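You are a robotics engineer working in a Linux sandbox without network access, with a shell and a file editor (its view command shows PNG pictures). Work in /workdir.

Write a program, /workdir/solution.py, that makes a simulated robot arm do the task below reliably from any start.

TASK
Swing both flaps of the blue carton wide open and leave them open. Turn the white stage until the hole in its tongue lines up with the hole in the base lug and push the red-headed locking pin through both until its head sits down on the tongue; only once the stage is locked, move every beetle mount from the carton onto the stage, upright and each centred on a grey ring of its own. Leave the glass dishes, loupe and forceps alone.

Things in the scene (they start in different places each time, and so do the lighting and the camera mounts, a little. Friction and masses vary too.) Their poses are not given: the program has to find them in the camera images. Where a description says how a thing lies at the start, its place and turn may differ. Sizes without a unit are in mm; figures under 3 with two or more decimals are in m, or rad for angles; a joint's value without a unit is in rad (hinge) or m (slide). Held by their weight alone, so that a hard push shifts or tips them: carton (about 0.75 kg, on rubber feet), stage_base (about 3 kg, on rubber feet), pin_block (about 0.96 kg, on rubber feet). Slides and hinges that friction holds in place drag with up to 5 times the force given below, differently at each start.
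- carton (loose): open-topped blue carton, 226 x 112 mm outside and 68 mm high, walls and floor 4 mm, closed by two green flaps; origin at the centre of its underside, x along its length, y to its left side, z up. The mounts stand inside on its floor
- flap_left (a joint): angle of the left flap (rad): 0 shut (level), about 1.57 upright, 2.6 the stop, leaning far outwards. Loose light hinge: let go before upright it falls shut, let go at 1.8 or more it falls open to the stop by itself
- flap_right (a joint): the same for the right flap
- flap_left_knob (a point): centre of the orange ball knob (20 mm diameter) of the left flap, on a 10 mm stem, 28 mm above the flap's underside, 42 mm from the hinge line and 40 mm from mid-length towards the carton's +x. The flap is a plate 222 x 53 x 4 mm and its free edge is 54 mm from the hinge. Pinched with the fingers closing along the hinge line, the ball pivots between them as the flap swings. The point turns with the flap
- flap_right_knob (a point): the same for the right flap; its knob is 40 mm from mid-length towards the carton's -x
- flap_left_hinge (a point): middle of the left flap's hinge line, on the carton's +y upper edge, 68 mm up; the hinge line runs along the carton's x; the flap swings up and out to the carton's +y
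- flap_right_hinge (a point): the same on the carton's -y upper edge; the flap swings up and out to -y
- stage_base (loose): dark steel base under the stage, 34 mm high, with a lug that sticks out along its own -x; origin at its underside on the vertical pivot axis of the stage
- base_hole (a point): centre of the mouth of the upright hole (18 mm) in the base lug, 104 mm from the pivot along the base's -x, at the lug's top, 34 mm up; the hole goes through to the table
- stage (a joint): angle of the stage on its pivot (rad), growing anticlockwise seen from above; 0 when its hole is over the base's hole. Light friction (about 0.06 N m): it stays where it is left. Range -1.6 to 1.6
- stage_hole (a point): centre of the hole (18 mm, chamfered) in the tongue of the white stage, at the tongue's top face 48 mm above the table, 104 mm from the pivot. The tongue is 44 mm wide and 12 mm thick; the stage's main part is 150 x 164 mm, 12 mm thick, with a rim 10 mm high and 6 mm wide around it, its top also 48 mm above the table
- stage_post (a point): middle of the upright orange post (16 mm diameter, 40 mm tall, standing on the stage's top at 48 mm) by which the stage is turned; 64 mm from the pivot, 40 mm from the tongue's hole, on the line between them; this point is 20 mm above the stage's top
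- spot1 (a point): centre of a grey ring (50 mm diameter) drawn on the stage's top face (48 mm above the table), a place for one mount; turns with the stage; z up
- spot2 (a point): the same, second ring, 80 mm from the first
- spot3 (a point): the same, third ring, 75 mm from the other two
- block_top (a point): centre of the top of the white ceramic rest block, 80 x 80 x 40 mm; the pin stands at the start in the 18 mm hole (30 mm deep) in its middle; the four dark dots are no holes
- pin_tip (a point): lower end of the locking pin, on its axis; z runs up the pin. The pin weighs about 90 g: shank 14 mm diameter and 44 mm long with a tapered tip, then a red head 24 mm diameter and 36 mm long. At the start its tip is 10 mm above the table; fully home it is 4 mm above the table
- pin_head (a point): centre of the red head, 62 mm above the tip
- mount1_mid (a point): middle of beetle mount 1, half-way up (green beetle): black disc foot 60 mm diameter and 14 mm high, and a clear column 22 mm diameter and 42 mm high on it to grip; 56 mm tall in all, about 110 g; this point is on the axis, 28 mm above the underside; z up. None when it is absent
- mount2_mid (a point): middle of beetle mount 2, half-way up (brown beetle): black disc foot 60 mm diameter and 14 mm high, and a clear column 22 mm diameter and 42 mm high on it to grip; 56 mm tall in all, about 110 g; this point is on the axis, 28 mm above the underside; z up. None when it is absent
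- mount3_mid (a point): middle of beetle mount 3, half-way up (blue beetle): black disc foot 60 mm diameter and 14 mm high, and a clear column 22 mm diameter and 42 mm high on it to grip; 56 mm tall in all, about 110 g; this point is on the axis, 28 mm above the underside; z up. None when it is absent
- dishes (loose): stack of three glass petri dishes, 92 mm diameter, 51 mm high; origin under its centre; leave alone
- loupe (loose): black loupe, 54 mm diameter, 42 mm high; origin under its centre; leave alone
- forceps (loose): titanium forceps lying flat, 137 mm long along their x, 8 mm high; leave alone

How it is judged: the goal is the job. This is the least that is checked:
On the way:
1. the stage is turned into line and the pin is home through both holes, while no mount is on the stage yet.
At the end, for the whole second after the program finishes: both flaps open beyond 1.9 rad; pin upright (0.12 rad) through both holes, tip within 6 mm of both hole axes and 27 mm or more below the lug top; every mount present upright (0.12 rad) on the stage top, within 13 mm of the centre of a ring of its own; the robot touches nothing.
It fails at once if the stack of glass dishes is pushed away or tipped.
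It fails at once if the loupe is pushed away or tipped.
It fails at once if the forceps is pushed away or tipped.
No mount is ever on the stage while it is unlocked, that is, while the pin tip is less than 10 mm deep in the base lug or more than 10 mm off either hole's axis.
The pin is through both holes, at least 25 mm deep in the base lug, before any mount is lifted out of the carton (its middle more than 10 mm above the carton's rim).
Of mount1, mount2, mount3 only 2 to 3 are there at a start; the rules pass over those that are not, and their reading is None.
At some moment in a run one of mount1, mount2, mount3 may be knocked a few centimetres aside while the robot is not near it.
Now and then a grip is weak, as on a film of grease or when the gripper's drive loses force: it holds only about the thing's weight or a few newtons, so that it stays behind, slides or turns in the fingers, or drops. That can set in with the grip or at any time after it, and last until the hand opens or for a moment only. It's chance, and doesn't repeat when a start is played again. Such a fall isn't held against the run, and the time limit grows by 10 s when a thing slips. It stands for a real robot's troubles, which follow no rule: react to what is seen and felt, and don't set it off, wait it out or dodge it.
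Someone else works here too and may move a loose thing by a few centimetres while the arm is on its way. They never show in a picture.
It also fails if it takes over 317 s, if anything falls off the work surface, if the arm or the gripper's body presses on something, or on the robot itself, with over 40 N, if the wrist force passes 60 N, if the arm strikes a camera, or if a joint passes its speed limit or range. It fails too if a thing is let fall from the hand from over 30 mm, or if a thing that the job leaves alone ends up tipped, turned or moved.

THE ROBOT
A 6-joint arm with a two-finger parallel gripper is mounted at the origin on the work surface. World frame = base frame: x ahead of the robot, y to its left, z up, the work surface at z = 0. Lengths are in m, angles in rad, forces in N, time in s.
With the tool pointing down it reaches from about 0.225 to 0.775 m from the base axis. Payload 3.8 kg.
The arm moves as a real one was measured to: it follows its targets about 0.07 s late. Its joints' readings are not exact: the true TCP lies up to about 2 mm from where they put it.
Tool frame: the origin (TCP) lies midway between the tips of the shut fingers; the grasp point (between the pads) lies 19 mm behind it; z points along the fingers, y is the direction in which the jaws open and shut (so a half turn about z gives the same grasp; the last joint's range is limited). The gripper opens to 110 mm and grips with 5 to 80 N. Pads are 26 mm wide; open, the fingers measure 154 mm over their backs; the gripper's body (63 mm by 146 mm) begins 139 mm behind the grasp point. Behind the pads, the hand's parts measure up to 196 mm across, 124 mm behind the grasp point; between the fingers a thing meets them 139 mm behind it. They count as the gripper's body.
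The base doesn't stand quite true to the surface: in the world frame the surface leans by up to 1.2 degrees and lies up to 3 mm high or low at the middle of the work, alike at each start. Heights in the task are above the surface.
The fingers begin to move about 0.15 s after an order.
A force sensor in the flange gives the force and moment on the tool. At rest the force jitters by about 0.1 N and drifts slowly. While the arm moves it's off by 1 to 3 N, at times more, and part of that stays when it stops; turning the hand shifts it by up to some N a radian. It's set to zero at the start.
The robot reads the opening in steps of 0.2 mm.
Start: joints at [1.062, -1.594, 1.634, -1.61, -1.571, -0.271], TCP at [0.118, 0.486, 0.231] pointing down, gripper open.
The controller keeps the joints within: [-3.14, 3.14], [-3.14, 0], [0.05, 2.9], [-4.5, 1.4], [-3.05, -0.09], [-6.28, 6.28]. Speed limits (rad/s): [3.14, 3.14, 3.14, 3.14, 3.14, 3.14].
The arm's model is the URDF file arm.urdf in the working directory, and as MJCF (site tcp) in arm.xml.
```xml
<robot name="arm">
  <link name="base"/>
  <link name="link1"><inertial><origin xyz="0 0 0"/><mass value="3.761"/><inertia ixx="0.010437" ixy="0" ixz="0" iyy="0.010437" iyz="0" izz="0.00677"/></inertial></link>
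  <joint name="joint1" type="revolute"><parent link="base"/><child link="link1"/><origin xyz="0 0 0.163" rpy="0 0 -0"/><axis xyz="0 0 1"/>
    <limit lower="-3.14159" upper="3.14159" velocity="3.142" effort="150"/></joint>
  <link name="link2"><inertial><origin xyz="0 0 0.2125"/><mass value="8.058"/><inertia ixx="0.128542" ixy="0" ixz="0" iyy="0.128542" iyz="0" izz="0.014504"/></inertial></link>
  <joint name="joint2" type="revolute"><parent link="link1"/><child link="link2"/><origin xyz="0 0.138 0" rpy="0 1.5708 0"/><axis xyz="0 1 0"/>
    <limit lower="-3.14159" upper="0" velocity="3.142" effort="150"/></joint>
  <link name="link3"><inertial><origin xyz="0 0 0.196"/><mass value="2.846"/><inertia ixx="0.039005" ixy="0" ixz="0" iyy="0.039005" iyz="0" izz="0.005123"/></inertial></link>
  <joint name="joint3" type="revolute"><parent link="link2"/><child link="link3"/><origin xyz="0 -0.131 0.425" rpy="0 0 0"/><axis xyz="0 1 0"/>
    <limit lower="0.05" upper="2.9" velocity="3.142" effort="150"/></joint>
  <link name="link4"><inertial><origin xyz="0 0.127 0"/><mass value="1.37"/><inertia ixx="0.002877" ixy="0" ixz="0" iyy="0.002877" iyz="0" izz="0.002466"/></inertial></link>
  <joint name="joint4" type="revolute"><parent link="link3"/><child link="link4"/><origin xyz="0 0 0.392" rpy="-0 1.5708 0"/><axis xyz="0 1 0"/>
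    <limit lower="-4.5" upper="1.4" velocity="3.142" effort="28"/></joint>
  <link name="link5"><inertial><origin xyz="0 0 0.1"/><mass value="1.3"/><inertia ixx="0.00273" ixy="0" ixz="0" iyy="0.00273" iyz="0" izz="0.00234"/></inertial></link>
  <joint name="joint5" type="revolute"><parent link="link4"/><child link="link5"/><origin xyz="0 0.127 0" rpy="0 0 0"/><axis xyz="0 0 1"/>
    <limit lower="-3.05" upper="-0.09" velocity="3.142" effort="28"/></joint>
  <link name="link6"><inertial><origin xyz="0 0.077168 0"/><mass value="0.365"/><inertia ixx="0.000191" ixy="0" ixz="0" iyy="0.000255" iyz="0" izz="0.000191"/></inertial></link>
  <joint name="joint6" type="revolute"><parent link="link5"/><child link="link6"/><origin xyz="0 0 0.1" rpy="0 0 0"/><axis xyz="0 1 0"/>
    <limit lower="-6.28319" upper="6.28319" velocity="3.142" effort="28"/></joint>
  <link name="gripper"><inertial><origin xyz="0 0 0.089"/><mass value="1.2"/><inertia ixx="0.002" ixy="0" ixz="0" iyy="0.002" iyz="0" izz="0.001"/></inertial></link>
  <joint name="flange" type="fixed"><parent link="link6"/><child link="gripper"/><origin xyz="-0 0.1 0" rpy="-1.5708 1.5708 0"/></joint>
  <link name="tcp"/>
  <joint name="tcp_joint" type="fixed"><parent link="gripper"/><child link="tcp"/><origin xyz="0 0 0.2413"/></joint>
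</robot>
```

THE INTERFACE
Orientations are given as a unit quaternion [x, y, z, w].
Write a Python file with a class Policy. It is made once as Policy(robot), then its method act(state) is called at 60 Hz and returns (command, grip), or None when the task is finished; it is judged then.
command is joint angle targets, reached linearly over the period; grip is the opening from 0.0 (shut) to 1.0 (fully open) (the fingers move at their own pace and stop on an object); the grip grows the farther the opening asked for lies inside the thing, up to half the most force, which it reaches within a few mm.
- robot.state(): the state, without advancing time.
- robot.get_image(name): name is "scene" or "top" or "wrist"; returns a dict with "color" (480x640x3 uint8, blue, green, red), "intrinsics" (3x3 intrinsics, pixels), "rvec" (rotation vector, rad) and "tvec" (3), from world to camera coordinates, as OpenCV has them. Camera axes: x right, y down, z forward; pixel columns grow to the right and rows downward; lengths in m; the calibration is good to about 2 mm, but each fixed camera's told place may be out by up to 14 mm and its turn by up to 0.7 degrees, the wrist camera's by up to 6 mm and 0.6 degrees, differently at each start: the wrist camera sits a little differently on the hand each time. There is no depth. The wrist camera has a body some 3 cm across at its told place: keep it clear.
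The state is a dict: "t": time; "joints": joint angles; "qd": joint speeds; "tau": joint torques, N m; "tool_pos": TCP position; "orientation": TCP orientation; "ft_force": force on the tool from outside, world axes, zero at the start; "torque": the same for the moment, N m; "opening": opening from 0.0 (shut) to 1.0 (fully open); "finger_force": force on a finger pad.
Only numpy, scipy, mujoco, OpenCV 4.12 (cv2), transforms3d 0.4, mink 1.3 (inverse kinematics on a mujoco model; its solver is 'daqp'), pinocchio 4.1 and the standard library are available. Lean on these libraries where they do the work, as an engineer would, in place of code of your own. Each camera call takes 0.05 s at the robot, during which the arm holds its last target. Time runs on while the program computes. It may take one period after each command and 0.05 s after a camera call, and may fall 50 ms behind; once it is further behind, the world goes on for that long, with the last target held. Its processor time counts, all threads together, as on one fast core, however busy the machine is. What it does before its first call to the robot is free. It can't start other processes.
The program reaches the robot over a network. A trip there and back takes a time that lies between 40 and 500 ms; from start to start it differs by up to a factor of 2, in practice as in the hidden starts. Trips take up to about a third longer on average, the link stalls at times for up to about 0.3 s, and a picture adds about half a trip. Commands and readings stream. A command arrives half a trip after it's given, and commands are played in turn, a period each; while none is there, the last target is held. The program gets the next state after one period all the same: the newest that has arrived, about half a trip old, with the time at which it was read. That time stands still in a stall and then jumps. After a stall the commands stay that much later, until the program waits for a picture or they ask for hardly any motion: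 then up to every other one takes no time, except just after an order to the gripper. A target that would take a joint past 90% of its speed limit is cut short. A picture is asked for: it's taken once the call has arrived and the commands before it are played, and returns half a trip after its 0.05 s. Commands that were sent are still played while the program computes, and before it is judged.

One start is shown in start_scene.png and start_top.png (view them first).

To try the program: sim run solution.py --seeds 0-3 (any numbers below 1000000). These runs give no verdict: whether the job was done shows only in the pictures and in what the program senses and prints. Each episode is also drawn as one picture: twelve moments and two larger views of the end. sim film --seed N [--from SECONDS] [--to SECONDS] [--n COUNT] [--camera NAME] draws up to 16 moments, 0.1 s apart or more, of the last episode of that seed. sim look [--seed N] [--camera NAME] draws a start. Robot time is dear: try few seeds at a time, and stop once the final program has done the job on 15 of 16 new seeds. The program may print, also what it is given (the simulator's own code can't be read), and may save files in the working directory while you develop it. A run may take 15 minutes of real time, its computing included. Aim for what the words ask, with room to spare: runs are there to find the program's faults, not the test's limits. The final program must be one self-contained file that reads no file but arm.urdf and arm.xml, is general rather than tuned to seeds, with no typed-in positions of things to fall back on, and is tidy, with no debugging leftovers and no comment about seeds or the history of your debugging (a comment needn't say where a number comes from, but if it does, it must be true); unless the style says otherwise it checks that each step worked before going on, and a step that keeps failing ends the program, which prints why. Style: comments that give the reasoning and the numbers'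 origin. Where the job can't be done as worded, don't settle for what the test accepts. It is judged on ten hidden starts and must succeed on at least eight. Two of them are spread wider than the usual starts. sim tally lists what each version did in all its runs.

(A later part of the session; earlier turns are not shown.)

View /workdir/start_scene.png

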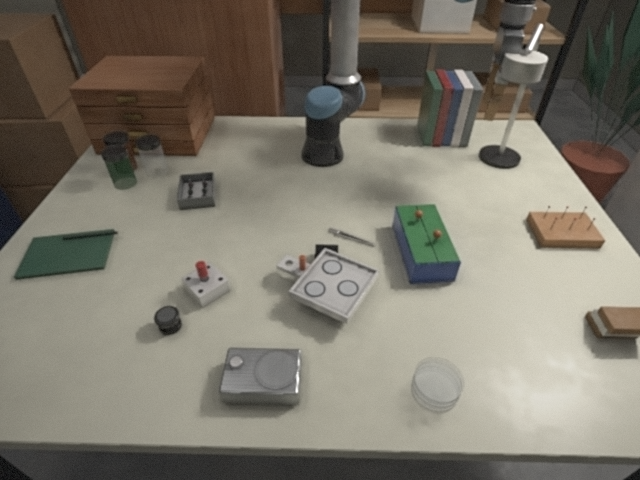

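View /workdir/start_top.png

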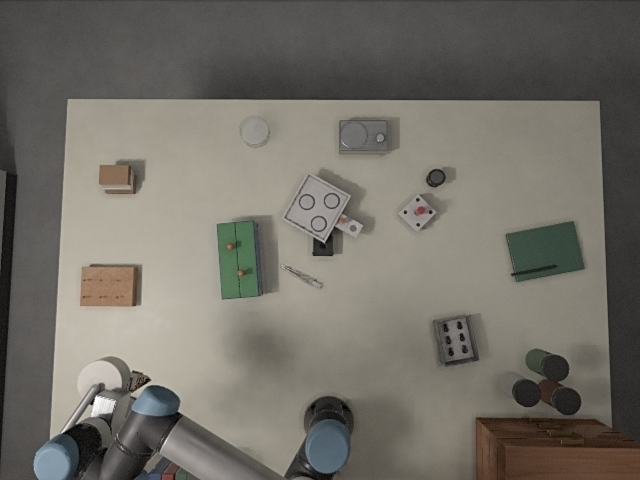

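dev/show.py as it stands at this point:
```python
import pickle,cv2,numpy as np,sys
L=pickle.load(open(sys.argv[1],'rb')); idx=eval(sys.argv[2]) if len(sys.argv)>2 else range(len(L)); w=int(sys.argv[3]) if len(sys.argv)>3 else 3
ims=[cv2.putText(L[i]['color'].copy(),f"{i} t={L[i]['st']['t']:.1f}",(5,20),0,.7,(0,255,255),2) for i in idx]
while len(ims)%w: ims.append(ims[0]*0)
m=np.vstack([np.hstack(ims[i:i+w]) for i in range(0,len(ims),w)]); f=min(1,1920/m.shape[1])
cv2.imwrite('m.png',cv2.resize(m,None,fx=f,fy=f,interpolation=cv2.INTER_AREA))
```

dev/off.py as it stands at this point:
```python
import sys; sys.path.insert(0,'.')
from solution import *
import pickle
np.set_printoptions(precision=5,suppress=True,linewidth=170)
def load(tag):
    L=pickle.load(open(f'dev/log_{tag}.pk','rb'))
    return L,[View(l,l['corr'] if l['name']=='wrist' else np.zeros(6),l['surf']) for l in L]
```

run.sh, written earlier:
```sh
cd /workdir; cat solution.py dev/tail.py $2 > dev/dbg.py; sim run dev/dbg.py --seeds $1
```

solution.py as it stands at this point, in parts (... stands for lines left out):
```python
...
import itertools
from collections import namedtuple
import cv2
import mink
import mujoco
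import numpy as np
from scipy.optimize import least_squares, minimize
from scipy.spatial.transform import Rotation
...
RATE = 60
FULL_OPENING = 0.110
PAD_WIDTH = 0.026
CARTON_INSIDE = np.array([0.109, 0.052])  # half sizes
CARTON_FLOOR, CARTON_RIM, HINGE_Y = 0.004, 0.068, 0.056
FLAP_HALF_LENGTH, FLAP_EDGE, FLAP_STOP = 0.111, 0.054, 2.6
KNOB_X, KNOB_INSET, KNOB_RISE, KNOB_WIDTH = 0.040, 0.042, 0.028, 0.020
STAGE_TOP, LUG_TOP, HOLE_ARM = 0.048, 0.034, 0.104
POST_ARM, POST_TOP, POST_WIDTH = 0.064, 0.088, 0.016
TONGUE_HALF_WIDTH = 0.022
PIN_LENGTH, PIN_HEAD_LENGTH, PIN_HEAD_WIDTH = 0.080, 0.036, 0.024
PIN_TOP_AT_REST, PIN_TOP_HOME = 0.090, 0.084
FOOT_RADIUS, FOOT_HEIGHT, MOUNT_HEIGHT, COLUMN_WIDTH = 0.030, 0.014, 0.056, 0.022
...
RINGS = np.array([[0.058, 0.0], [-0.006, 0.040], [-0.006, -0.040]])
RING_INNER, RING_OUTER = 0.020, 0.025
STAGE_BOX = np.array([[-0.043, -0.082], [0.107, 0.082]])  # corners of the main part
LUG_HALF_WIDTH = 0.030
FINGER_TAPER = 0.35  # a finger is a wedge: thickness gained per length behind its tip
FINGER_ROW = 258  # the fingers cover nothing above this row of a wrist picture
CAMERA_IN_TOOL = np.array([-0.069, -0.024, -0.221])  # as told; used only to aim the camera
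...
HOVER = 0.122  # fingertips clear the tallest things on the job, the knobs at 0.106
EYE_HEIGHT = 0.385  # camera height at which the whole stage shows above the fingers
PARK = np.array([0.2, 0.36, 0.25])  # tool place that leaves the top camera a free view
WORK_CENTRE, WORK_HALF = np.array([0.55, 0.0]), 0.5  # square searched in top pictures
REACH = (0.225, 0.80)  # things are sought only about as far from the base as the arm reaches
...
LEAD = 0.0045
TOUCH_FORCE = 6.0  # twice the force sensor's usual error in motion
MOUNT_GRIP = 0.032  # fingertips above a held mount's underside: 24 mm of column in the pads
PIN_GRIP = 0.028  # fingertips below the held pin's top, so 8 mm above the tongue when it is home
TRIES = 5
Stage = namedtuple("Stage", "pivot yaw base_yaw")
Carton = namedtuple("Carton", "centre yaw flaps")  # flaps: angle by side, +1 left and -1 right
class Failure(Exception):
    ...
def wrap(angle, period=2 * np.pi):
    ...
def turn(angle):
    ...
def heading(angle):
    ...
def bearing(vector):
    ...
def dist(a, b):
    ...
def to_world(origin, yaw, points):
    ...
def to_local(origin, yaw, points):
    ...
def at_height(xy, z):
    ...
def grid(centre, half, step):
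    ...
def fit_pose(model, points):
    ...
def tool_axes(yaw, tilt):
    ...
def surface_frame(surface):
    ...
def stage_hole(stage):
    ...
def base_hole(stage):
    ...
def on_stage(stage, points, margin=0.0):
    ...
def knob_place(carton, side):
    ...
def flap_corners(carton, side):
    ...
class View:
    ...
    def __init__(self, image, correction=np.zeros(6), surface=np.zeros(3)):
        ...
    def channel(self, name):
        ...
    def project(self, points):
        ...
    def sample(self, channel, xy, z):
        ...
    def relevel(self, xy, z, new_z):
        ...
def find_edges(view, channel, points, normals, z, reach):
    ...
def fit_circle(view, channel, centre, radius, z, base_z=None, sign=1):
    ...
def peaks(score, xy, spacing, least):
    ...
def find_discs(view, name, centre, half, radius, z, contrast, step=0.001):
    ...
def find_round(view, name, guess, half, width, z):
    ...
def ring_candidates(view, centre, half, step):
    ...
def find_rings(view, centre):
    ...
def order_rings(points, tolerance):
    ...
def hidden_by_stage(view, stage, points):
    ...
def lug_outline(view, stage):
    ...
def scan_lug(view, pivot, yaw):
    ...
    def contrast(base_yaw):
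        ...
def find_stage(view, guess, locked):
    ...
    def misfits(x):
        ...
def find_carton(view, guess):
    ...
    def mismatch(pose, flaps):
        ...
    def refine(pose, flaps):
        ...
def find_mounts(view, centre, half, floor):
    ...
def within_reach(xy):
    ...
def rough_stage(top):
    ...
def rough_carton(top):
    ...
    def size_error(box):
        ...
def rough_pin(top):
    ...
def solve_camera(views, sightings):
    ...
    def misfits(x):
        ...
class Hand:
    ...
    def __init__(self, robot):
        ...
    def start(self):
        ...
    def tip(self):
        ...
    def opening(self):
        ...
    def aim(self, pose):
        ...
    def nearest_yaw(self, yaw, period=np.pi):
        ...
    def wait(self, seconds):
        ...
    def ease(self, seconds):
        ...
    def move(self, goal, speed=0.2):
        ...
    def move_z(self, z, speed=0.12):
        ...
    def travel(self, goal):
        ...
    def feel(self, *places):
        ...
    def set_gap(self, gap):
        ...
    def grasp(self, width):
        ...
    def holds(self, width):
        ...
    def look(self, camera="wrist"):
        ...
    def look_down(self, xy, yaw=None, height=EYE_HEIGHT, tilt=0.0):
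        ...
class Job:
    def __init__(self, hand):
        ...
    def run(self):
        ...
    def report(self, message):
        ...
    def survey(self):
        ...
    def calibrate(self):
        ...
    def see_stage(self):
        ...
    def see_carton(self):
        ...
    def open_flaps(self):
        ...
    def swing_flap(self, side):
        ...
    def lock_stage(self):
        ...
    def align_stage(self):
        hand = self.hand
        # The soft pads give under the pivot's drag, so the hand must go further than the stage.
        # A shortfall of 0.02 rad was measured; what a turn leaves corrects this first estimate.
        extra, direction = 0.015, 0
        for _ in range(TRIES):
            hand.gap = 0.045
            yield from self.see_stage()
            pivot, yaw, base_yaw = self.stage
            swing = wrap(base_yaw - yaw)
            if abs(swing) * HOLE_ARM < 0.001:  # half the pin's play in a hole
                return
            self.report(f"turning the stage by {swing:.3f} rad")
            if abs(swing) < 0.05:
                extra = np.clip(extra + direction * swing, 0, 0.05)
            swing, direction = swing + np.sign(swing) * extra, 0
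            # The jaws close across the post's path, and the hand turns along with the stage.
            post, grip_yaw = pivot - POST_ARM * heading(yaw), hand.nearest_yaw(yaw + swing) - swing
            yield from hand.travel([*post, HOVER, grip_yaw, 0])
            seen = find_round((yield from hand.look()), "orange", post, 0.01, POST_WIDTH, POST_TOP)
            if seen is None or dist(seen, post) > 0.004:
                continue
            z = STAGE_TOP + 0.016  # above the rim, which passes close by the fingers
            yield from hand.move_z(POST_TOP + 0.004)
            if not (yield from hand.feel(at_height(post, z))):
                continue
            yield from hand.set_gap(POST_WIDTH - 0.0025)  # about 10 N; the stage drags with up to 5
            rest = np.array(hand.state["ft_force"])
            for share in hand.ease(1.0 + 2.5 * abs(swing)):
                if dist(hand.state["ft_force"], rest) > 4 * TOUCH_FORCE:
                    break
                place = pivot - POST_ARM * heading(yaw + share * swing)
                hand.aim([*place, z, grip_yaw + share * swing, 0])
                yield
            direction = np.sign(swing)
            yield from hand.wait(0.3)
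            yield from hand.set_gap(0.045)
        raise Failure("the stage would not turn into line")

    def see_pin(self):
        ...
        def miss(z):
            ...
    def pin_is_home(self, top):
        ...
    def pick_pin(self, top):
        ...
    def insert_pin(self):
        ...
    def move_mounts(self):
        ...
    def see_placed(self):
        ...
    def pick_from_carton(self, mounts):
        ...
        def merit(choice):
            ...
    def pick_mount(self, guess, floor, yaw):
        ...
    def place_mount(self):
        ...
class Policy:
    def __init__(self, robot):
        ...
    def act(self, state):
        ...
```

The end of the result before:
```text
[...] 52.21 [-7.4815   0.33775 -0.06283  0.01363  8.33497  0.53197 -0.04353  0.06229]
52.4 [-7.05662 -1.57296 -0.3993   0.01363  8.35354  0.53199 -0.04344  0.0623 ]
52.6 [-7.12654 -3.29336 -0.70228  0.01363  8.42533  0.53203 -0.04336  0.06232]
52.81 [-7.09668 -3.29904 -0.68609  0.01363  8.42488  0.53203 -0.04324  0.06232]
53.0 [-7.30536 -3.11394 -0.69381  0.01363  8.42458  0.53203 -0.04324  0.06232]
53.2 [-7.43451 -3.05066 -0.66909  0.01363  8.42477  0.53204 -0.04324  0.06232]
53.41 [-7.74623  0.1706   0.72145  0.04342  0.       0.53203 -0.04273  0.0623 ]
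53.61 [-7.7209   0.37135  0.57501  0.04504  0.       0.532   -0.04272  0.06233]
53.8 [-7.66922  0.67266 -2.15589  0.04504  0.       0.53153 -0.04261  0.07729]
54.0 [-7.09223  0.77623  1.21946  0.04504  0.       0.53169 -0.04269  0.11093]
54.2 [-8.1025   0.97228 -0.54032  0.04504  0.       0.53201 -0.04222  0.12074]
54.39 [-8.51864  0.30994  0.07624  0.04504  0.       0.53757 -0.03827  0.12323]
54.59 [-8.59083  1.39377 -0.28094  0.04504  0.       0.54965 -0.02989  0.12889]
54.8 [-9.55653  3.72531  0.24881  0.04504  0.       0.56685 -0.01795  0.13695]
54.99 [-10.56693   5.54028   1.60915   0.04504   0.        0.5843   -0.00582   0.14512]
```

```bash
cd /workdir; sed -i 's/# The soft pads give under/# Arm and pads give under/' solution.py; time sh dev/run.sh 1-2; cat $(ls -t dev/txt_* | head -2)
```

```text
seed 1: ran (103.12 s, 0.82 s of it while the program computed)
  peaks (forces smoothed over 0.04 s; joint_speed as a share of its limit): {'wrist_N': 16.54, 'joint_speed': 0.61}; upsets: ['mount2 knocked at 38.8 s']
  printed:
    16 s: opening the left flap
    25 s: opening the right flap
    36 s: turning the stage by -0.839 rad
    52 s: picking up the pin
    70 s: the stage is locked
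    72 s: picking up a mount
    87 s: picking up a mount
    done: flaps open, stage locked, every mount on a ring
    log 75923 surface [-0.0083  0.012  -0.0031]
seed 2: ran (132.77 s, 0.52 s of it while the program computed)
  peaks (forces smoothed over 0.04 s; joint_speed as a share of its limit): {'wrist_N': 23.09, 'joint_speed': 0.65}; upsets: ['stage_base was moved 19 mm at 38.9 s', 'mount3 knocked at 51.6 s']
  printed:
    16 s: opening the left flap
    26 s: opening the right flap
    40 s: turning the stage by -0.619 rad
    56 s: picking up the pin
    74 s: the stage is locked
    77 s: picking up a mount
    94 s: picking up a mount
    111 s: picking up a mount
    done: flaps open, stage locked, every mount on a ring
    log 97172 surface [-0.0085  0.0126 -0.002 ]
seed 1 drawn, picture: /workdir/pics/film_7_1.png
seed 2 drawn, picture: /workdir/pics/film_7_2.png
2 run
  [0.2 #0] rough_stage ([ 0.656  -0.0632], 0.2980, -0.3120)
  [0.2 #0] rough_carton ([0.4929 0.3635], 0.0997, [0.0000, 0.0000])
  [0.2 #0] rough_pin [ 0.502 -0.23 ]
  [13.0 #6] solve_camera ([ 0.0002 -0.005  -0.0029  0.0003 -0.007  -0.0089], [[ 0.6965 -0.0488  0.0484] [ 0.6234 -0.03    0.0474] [ 0.6476 -0.1063  0.0479]], 0.2988)
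  [16.4 #7] find_carton ([0.481  0.3573], 0.1010, [0.0000, 0.0000])
  [16.4 #7] ** opening the left flap
  [17.5 #8] find_round [0.5193 0.3731]
  [20.4 #8] feel True pose [ 0.5193  0.3731  0.084  -4.6114  0.    ] open 0.0499 ff 0.0
  [26.1 #9] find_carton ([0.4812 0.3573], 0.0982, [2.6000, 0.0000])
  [26.1 #9] ** opening the right flap
  [27.2 #10] find_round [0.4421 0.3399]
  [29.8 #10] feel True pose [ 0.4421  0.3399  0.084  -4.6142  0.    ] open 0.0499 ff 0.0
  [36.3 #11] find_carton ([0.4823 0.3571], 0.0997, [2.6000, 2.6000])
  [39.2 #12] find_round [ 0.5977 -0.0946]
  [39.2 #12] find_stage ([ 0.6585 -0.0756], 0.3071, -0.3105)
  [40.2 #13] find_round [ 0.598  -0.0947]
  [40.2 #13] find_stage ([ 0.6587 -0.0756], 0.3077, -0.3112)
  [40.2 #13] ** turning the stage by -0.619 rad
  [42.9 #14] find_round [ 0.5983 -0.0952]
  [45.6 #14] feel True pose [ 0.5977 -0.095   0.064  -2.8339  0.    ] open 0.0450 ff 0.0
  [51.8 #15] find_round [ 0.5981 -0.0558]
  [51.8 #15] find_stage ([ 0.6585 -0.0755], -0.3162, -0.3118)
  [53.5 #16] find_round [ 0.4878 -0.2281]
  [55.5 #17] find_round [ 0.4883 -0.2286]
  [55.5 #17] see_pin [ 0.4877 -0.2281  0.0872] pose [ 0.4878 -0.2281  0.137  -3.4534  0.    ] open 0.0600 ff 0.0
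  [55.5 #17] ** picking up the pin
  [58.4 #17] feel True pose [ 0.4877 -0.2281  0.0592 -3.4534  0.    ] open 0.0600 ff 0.0
  [59.2 #17] grasp True pose [ 0.4877 -0.2281  0.0592 -3.4534  0.    ] open 0.0210 ff 40.0
  [62.2 #18] find_round [ 0.5981 -0.0559]
  [62.2 #18] find_stage ([ 0.6585 -0.0755], -0.3160, -0.3118)
  [68.5 #18] feel True pose [ 0.5595 -0.0436  0.054  -3.4534  0.    ] open 0.0210 ff 40.0
  [71.4 #19] find_round [ 0.598  -0.0558]
  [71.4 #19] find_stage ([ 0.6585 -0.0755], -0.3162, -0.3118)
  [72.4 #20] find_round [ 0.5594 -0.0439]
  [74.5 #21] find_round [ 0.5578 -0.0421]
  [74.5 #21] see_pin [ 0.5594 -0.0438  0.0816] pose [ 0.5594 -0.0439  0.137  -6.595   0.    ] open 0.0600 ff 0.0
  [74.5 #21] ** the stage is locked
  [77.3 #22] find_carton ([0.4827 0.356 ], 0.1071, [2.6000, 2.5000])
  [77.3 #22] find_mounts [[0.4131 0.3461], [0.4789 0.3676], [0.5373 0.3837]]
  [77.3 #22] ** picking up a mount
  [78.4 #23] find_mounts [[0.5373 0.3838]]
  [81.8 #23] feel True pose [ 0.5373  0.3837  0.036  -4.5379  0.    ] open 0.0339 ff 0.0
  [82.5 #23] grasp True pose [ 0.5373  0.3837  0.036  -4.5379  0.    ] open 0.0185 ff 40.0
  [86.3 #24] find_round [ 0.5981 -0.0559]
  [86.3 #24] find_stage ([ 0.6585 -0.0756], -0.3160, -0.3118)
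  [86.3 #24] find_mounts []
  [89.9 #24] feel False pose [ 0.7136 -0.0936  0.0816 -5.0242  0.    ] open 0.0185 ff 40.0
  [94.0 #25] find_carton ([0.4806 0.3571], 0.1000, [2.6000, 2.6000])
  [94.0 #25] find_mounts [[0.4787 0.3677], [0.413 0.346]]
  [94.0 #25] ** picking up a mount
  [95.1 #26] find_mounts [[0.4786 0.3679]]
  [98.5 #26] feel True pose [ 0.4786  0.3678  0.036  -4.8869  0.    ] open 0.0339 ff 0.0
  [99.3 #26] grasp True pose [ 0.4786  0.3678  0.036  -4.8869  0.    ] open 0.0185 ff 40.0
  [103.2 #27] find_round [ 0.5604 -0.0441]
  [103.2 #27] find_round [ 0.5981 -0.0559]
  [103.2 #27] find_stage ([ 0.6585 -0.0756], -0.3161, -0.3118)
  [103.2 #27] find_mounts [[ 0.7137 -0.0939]]
  [106.8 #27] feel False pose [ 0.6652 -0.0357  0.0814 -5.0242  0.    ] open 0.0185 ff 40.0
  [110.6 #28] find_carton ([0.4809 0.3571], 0.1022, [2.6000, 2.6000])
  [110.6 #28] find_mounts [[0.4135 0.3459]]
  [110.6 #28] ** picking up a mount
  [112.3 #29] find_mounts [[0.4127 0.3461]]
  [115.8 #29] feel True pose [ 0.4131  0.346   0.036  -3.3161  0.    ] open 0.0339 ff 0.0
  [116.6 #29] grasp True pose [ 0.4131  0.346   0.036  -3.3161  0.    ] open 0.0185 ff 40.0
  [120.8 #30] find_round [ 0.5606 -0.0438]
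  [120.8 #30] find_round [ 0.5985 -0.0556]
  [120.8 #30] find_stage ([ 0.659  -0.0757], -0.3285, -0.3133)
  [120.8 #30] find_mounts [[ 0.7138 -0.0939], [ 0.6639 -0.0494]]
  [124.4 #30] feel False pose [ 0.6404 -0.1117  0.0815 -1.8826  0.    ] open 0.0185 ff 40.0
  [127.9 #31] find_carton ([0.4813 0.356 ], 0.0999, [2.5000, 2.6000])
  [127.9 #31] find_mounts []
  [130.6 #32] find_round [ 0.5605 -0.0442]
  [130.6 #32] find_round [ 0.5984 -0.0559]
  [130.6 #32] find_stage ([ 0.6591 -0.0761], -0.3202, -0.3156)
  [130.6 #32] find_mounts [[ 0.7138 -0.0937], [ 0.6407 -0.112 ]]
  [0.2 #0] rough_stage ([ 0.585  -0.0246], 0.7662, -0.0688)
  [0.2 #0] rough_carton ([0.5877 0.229 ], -0.3110, [0.0000, 0.0000])
  [0.2 #0] rough_pin [ 0.458 -0.23 ]
  [12.5 #6] solve_camera ([ 0.005  -0.0028 -0.0006  0.004  -0.0028 -0.0005], [[ 0.6373 -0.006   0.0473] [ 0.5637 -0.0222  0.0465] [ 0.6196 -0.0793  0.0474]], 0.3039)
  [14.9 #7] find_carton ([0.6003 0.2091], -0.3116, [0.0000, 0.0000])
  [15.8 #8] find_carton ([0.5996 0.2072], -0.3115, [0.0000, 0.0000])
  [15.8 #8] ** opening the left flap
  [16.9 #9] find_round [0.6397 0.2071]
  [19.1 #9] feel True pose [ 0.6397  0.2071  0.084  -5.0238  0.    ] open 0.0499 ff 0.0
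  [24.7 #10] find_carton ([0.5994 0.2085], -0.3158, [2.6000, 0.0000])
  [24.7 #10] ** opening the right flap
  [25.9 #11] find_round [0.5551 0.2073]
  [28.3 #11] feel True pose [ 0.5551  0.2073  0.084  -5.0281  0.    ] open 0.0499 ff 0.0
  [34.5 #12] find_carton ([0.5983 0.207 ], -0.3152, [2.6000, 2.5000])
  [36.2 #13] find_round [ 0.5509 -0.0911]
  [36.2 #13] find_stage ([ 0.5964 -0.0468], 0.7753, -0.0638)
  [36.2 #13] ** turning the stage by -0.839 rad
  [39.0 #14] find_round [ 0.5517 -0.0916]
  [41.3 #14] feel True pose [ 0.5507 -0.0916  0.064  -2.3663  0.    ] open 0.0450 ff 0.0
  [48.0 #15] find_round [ 0.533  -0.0426]
  [48.0 #15] find_stage ([ 0.5964 -0.0468], -0.0660, -0.0635)
  [49.5 #16] find_round [ 0.4663 -0.2487]
  [51.6 #17] find_round [ 0.4663 -0.2483]
  [51.6 #17] see_pin [ 0.4663 -0.2487  0.0894] pose [ 0.4663 -0.2487  0.137  -6.3467  0.    ] open 0.0600 ff 0.0
  [51.6 #17] ** picking up the pin
  [54.0 #17] feel True pose [ 0.4663 -0.2487  0.0614 -6.3467  0.    ] open 0.0600 ff 0.0
  [54.8 #17] grasp True pose [ 0.4663 -0.2487  0.0614 -6.3467  0.    ] open 0.0208 ff 40.0
  [57.7 #18] find_round [ 0.533  -0.0426]
  [57.7 #18] find_stage ([ 0.5964 -0.0468], -0.0657, -0.0632)
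  [64.1 #18] feel False pose [ 0.4926 -0.0402  0.0551 -6.3464  0.    ] open 0.0208 ff 40.0
  [66.9 #19] find_round [ 0.5329 -0.0427]
  [66.9 #19] find_stage ([ 0.5964 -0.0468], -0.0654, -0.0636)
  [67.9 #20] find_round [ 0.4927 -0.0404]
  [69.9 #21] find_round [ 0.4951 -0.0417]
  [69.9 #21] see_pin [ 0.4929 -0.0403  0.0805] pose [ 0.4927 -0.0404  0.137  -3.2052  0.    ] open 0.0600 ff 0.0
  [69.9 #21] ** the stage is locked
  [71.6 #22] find_carton ([0.5977 0.2065], -0.3096, [2.6000, 2.6000])
  [71.6 #22] find_mounts [[0.5784 0.2332], [0.5187 0.2235]]
  [71.6 #22] ** picking up a mount
  [73.6 #23] find_mounts [[0.519  0.2232]]
  [76.5 #23] feel True pose [ 0.5189  0.2233  0.036  -3.3161  0.    ] open 0.0339 ff 0.0
  [77.2 #23] grasp True pose [ 0.5189  0.2233  0.036  -3.3161  0.    ] open 0.0187 ff 40.0
  [80.3 #24] find_round [ 0.5328 -0.0427]
  [80.3 #24] find_stage ([ 0.5964 -0.0468], -0.0657, -0.0639)
  [80.3 #24] find_mounts []
  [83.8 #24] feel False pose [ 0.6543 -0.0506  0.0809 -4.776   0.    ] open 0.0187 ff 40.0
  [86.7 #25] find_carton ([0.5984 0.2086], -0.3141, [2.6000, 2.6000])
  [86.7 #25] find_mounts [[0.5792 0.2332]]
  [86.7 #25] ** picking up a mount
  [87.7 #26] find_mounts [[0.5782 0.2336]]
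  [90.6 #26] feel True pose [ 0.5787  0.2334  0.036  -5.0615  0.    ] open 0.0339 ff 0.0
  [91.3 #26] grasp True pose [ 0.5787  0.2334  0.036  -5.0615  0.    ] open 0.0187 ff 40.0
  [94.0 #27] find_round [ 0.4937 -0.0404]
  [94.0 #27] find_round [ 0.5329 -0.0427]
  [94.0 #27] find_stage ([ 0.5964 -0.0468], -0.0657, -0.0637)
  [94.0 #27] find_mounts [[ 0.6541 -0.0515]]
  [96.7 #27] feel True pose [ 0.593  -0.0065  0.079  -4.7763  0.    ] open 0.0166 ff 39.9
  [99.4 #28] find_carton ([0.5995 0.2086], -0.3142, [2.6000, 2.6000])
  [99.4 #28] find_mounts []
  [101.0 #29] find_round [ 0.4938 -0.0404]
  [101.0 #29] find_round [ 0.5329 -0.0427]
  [101.0 #29] find_stage ([ 0.5965 -0.0468], -0.0676, -0.0636)
  [101.0 #29] find_mounts [[ 0.654  -0.0514], [ 0.5929 -0.0072]]

real	2m31.324s
user	0m0.034s
sys	0m0.008s
```

```bash
cd /workdir; python3 dev/show.py dev/log_97172.pk "[16,17,18,20,21,22,23,27,29,30,31,32]"
```

View /workdir/m.png

View /workdir/pics/film_7_2.png

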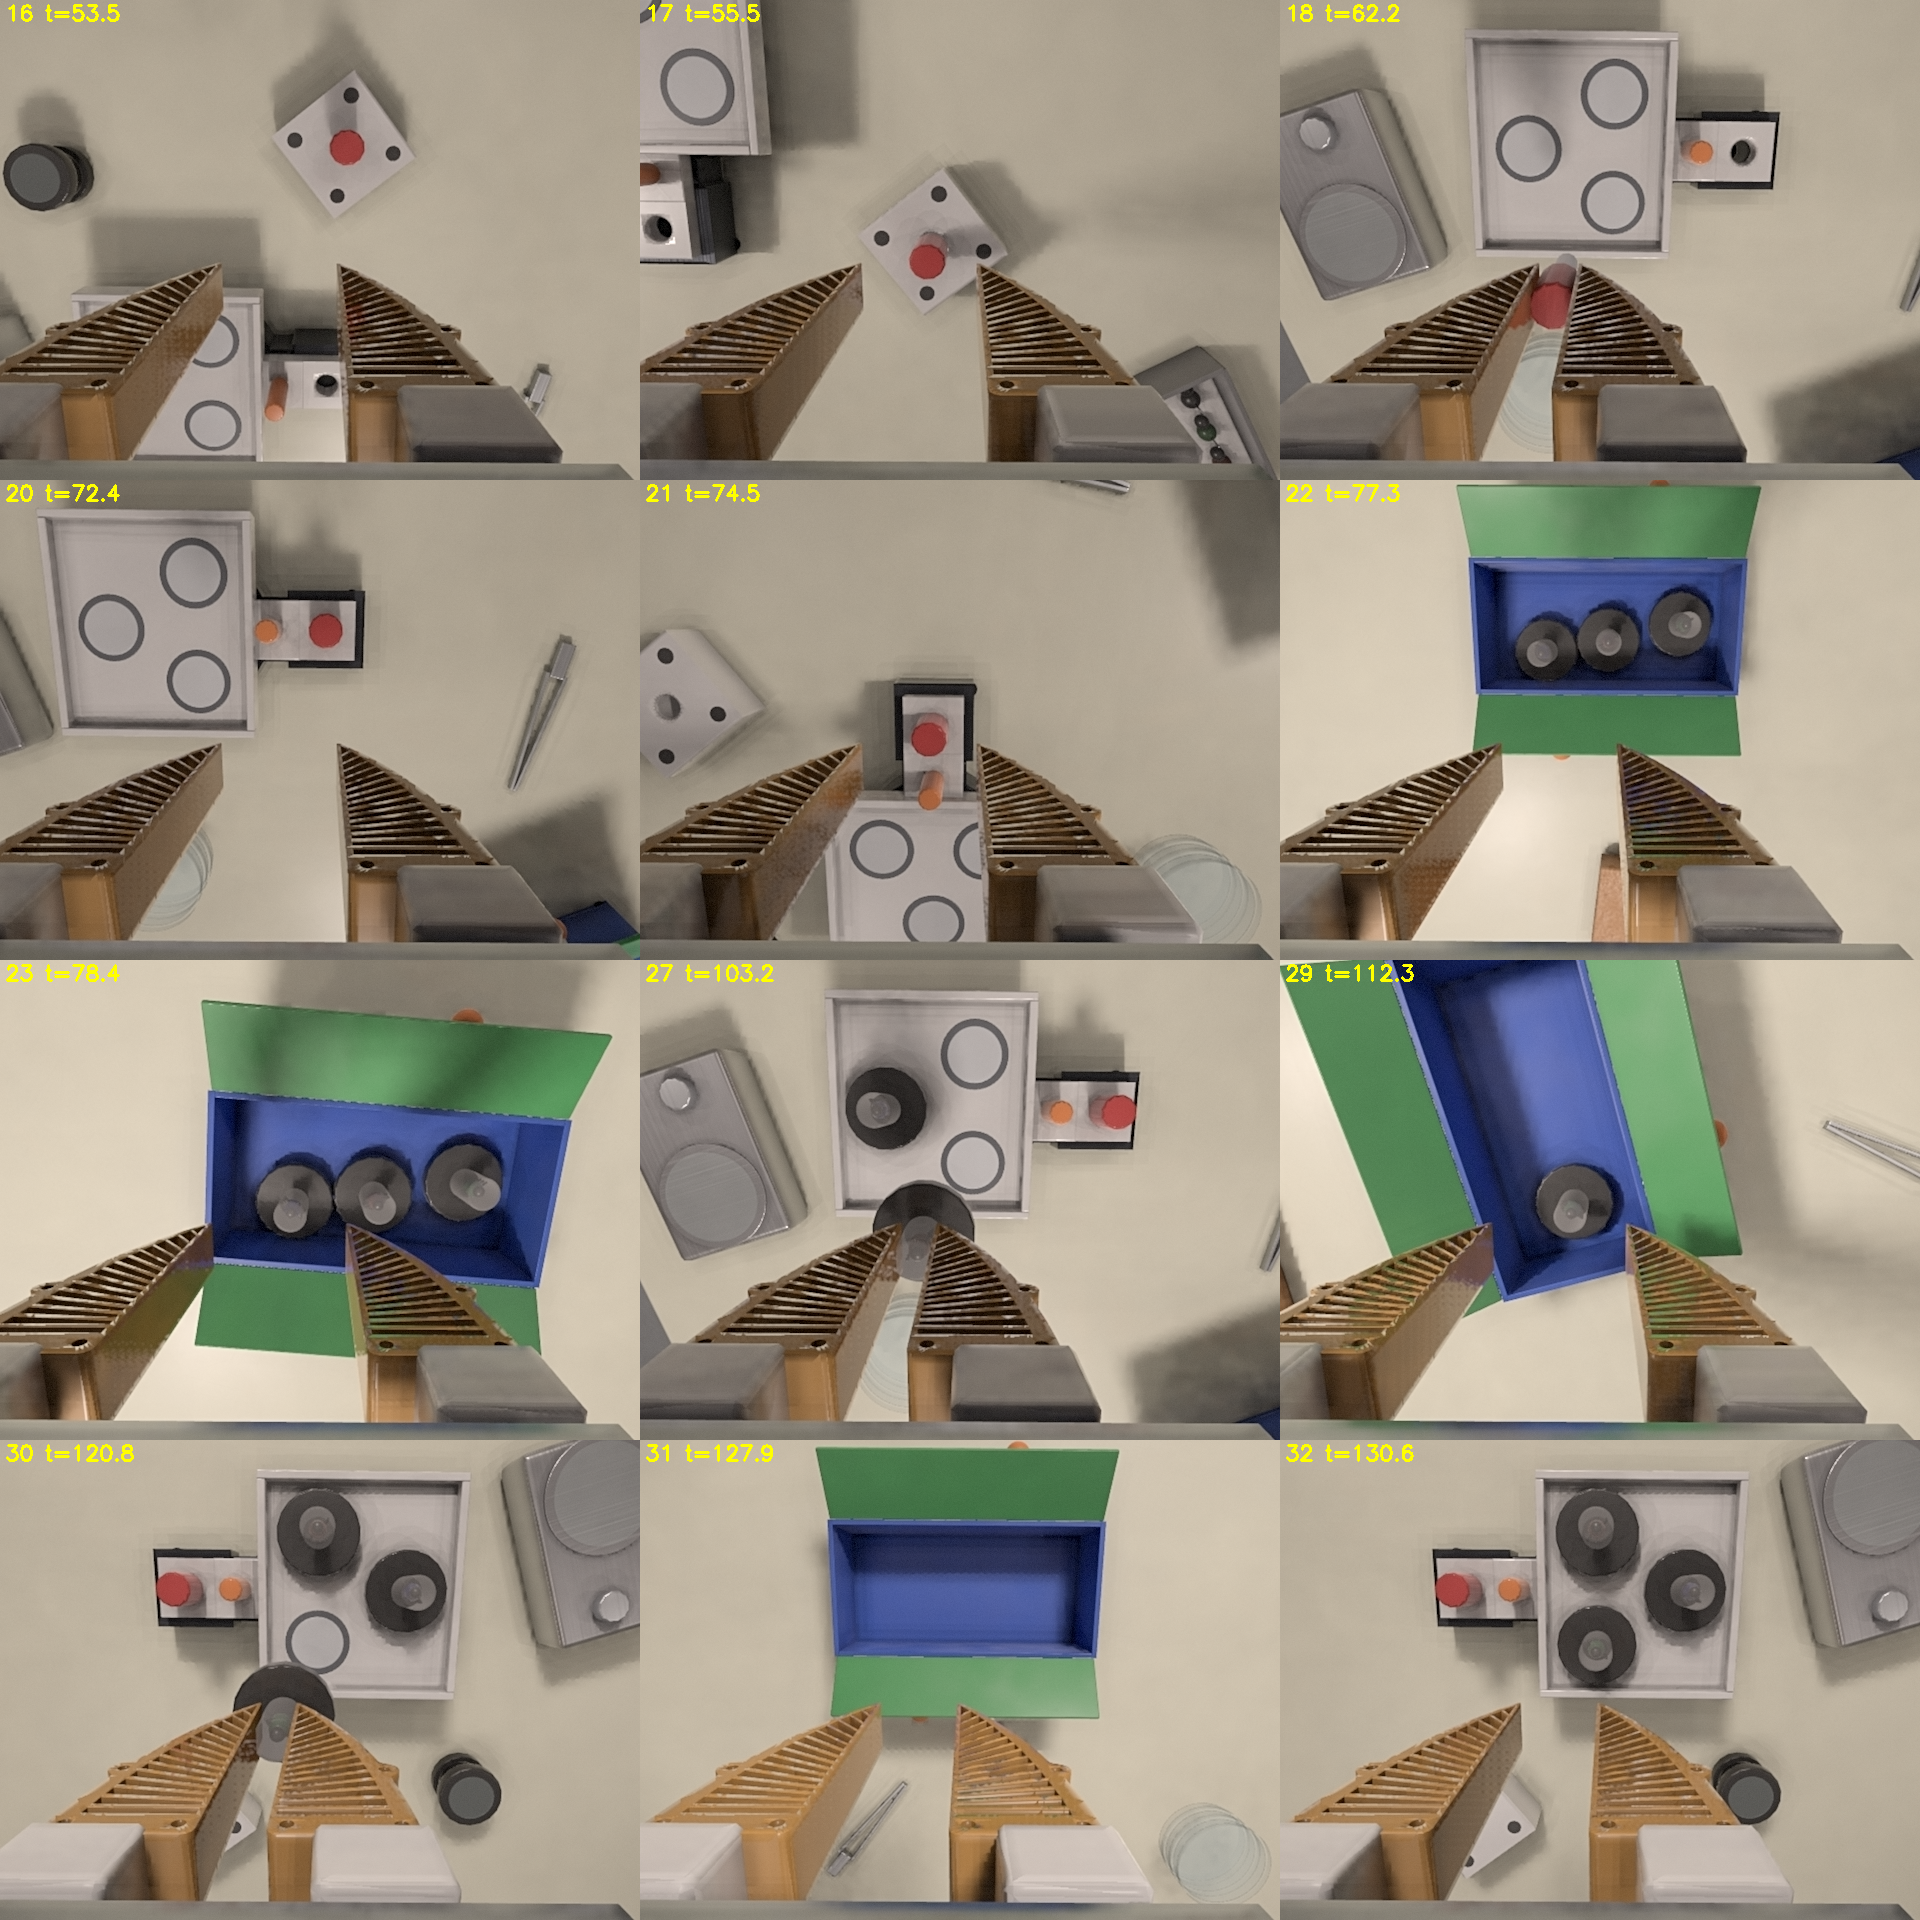

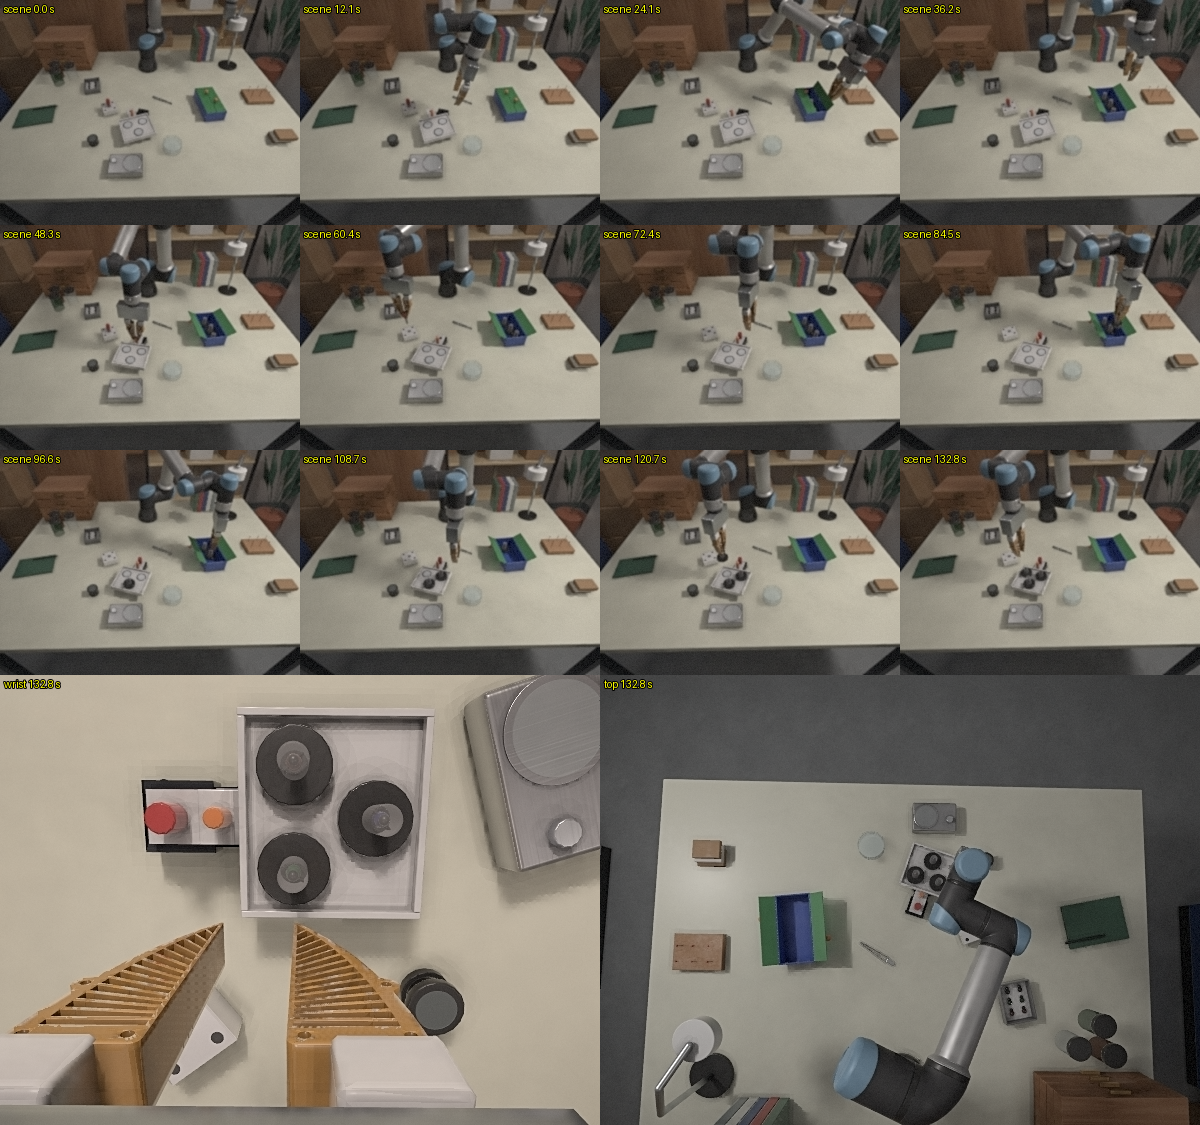

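```bash
cd /workdir; cat > dev/t6.py <<'E'
from off import *
L,V=load(97172); o=[]
for i in (30,32):
    v=V[i]; c=(.68,-.08); g=grid(c,.1,.0003); im=v.sample(v.image['color'],g,.062)
    for p in find_discs(v,'dark',c,.09,.03,.057,.2):
        q,s=fit_circle(v,v.channel('dark'),p,.03,.062,.048); print(p,q,s)
        cv2.circle(im,np.int32((p-g[0,0])/.0003),100,(0,0,255)); cv2.circle(im,np.int32((q-g[0,0])/.0003),100,(0,255,0))
    o.append(im)
v=V[21]; g=grid((.5578,-.042),.03,.00009); o.append(v.sample(v.image['color'],g,.084)[:667,:667])
cv2.imwrite('m.png',np.hstack(o))
T=np.load('dev/tr_75923.npy')
for r in T[(T[:,0]>91)&(T[:,0]<97.5)][::12]: print(r[0].round(2),r[7:15])
E
python3 dev/t6.py
```

View /workdir/m.png

```text
[ 0.714 -0.095] [ 0.71379 -0.09391] 0.9722222222222222
[ 0.665 -0.044] [ 0.66429 -0.04772] 0.4166666666666667
[ 0.608 -0.145] [ 0.60606 -0.14529] 0.3333333333333333
[ 0.714 -0.094] [ 0.71381 -0.09379] 1.0
[ 0.64  -0.114] [ 0.64067 -0.11204] 0.9166666666666666
[ 0.665 -0.043] [ 0.66506 -0.0379 ] 0.4722222222222222
91.03 [-6.31928 10.0747   0.18822  0.01871 40.00011  0.57823  0.23355  0.03391]
91.22 [-6.31448  9.95054  0.27306  0.01871 40.00006  0.57823  0.23354  0.03391]
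91.42 [-6.25048 10.22203 -0.99133  0.01871 40.00007  0.57819  0.23353  0.03395]
91.62 [-5.88626 10.30023 -2.24977  0.01871 39.99999  0.57792  0.23353  0.03948]
91.82 [-6.14967 10.43506 -1.60624  0.01871 40.00011  0.57775  0.23358  0.05515]
92.02 [-6.71698 10.26712 -1.02879  0.01871 40.00002  0.57758  0.23365  0.07667]
92.22 [-7.14989  9.71466 -1.80807  0.01871 40.0001   0.57734  0.23375  0.10262]
92.42 [-6.05746 11.51821 -1.41785  0.01871 40.00007  0.57711  0.23383  0.125  ]
92.62 [-6.78414  9.69569 -1.1306   0.01663 39.86388  0.57696  0.23388  0.14039]
92.83 [-6.60186 11.32817 -1.73249  0.01663 39.88802  0.57702  0.23318  0.14589]
93.02 [-6.16527 11.35509 -0.93981  0.01663 39.888    0.58062  0.21578  0.14721]
93.23 [-7.26034 10.44777 -2.61912  0.01663 39.88778  0.59133  0.16664  0.15121]
93.42 [-6.73251  7.97029 -2.06169  0.01663 39.88806  0.60387  0.10864  0.15592]
93.63 [-8.35765  8.68205 -1.50539  0.01663 39.88798  0.61592  0.05254  0.16042]
93.82 [-6.89363  7.02682 -0.06764  0.01663 39.8879   0.62201  0.02401  0.16267]
94.27 [-8.05171  8.55132 -1.20335  0.01663 39.88795  0.62265  0.02104  0.16296]
94.48 [-7.01367  9.8705  -0.27816  0.01663 39.88795  0.6202   0.01891  0.16166]
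94.66 [-7.836   10.41016 -1.18248  0.01663 39.88802  0.60498  0.00587  0.15378]
94.87 [-7.60366  8.59144 -1.25432  0.01663 39.88799  0.59143 -0.00573  0.14683]
95.06 [-6.46474  9.17442 -0.09853  0.01663 39.88791  0.59151 -0.00614  0.13658]
95.27 [-7.71143  9.06052 -2.75939  0.01663 39.88804  0.59143 -0.0061   0.11061]
95.47 [-8.07071  8.6086  -1.03843  0.01663 39.88802  0.59154 -0.00614  0.10351]
95.68 [-7.94483  8.64777 -1.0229   0.01663 39.888    0.59172 -0.00617  0.10345]
95.87 [-7.55001  8.84243 -1.27093  0.01663 39.88805  0.59167 -0.00617  0.09855]
96.08 [-7.35696  8.72805 -0.70342  0.01663 39.8881   0.59174 -0.00618  0.0932 ]
96.28 [-7.85498  8.67579 -0.87242  0.01663 39.888    0.59178 -0.00619  0.0881 ]
96.47 [-7.89782  9.53658 -0.83693  0.01663 39.888    0.59186 -0.00621  0.08329]
96.67 [-9.23046  8.93742  4.55534  0.01663 39.88631  0.592   -0.00624  0.07855]
96.86 [-9.21388  9.29929  3.61393  0.01686 39.88804  0.59208 -0.00627  0.078  ]
97.06 [-8.04074  9.08771  0.71849  0.03764  0.       0.59204 -0.00625  0.07784]
97.28 [-7.9212   8.87289  0.59945  0.03995  0.       0.59204 -0.00626  0.07782]
97.47 [-7.6473   9.47564 -1.06748  0.03995  0.       0.59168 -0.00618  0.08701]
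```

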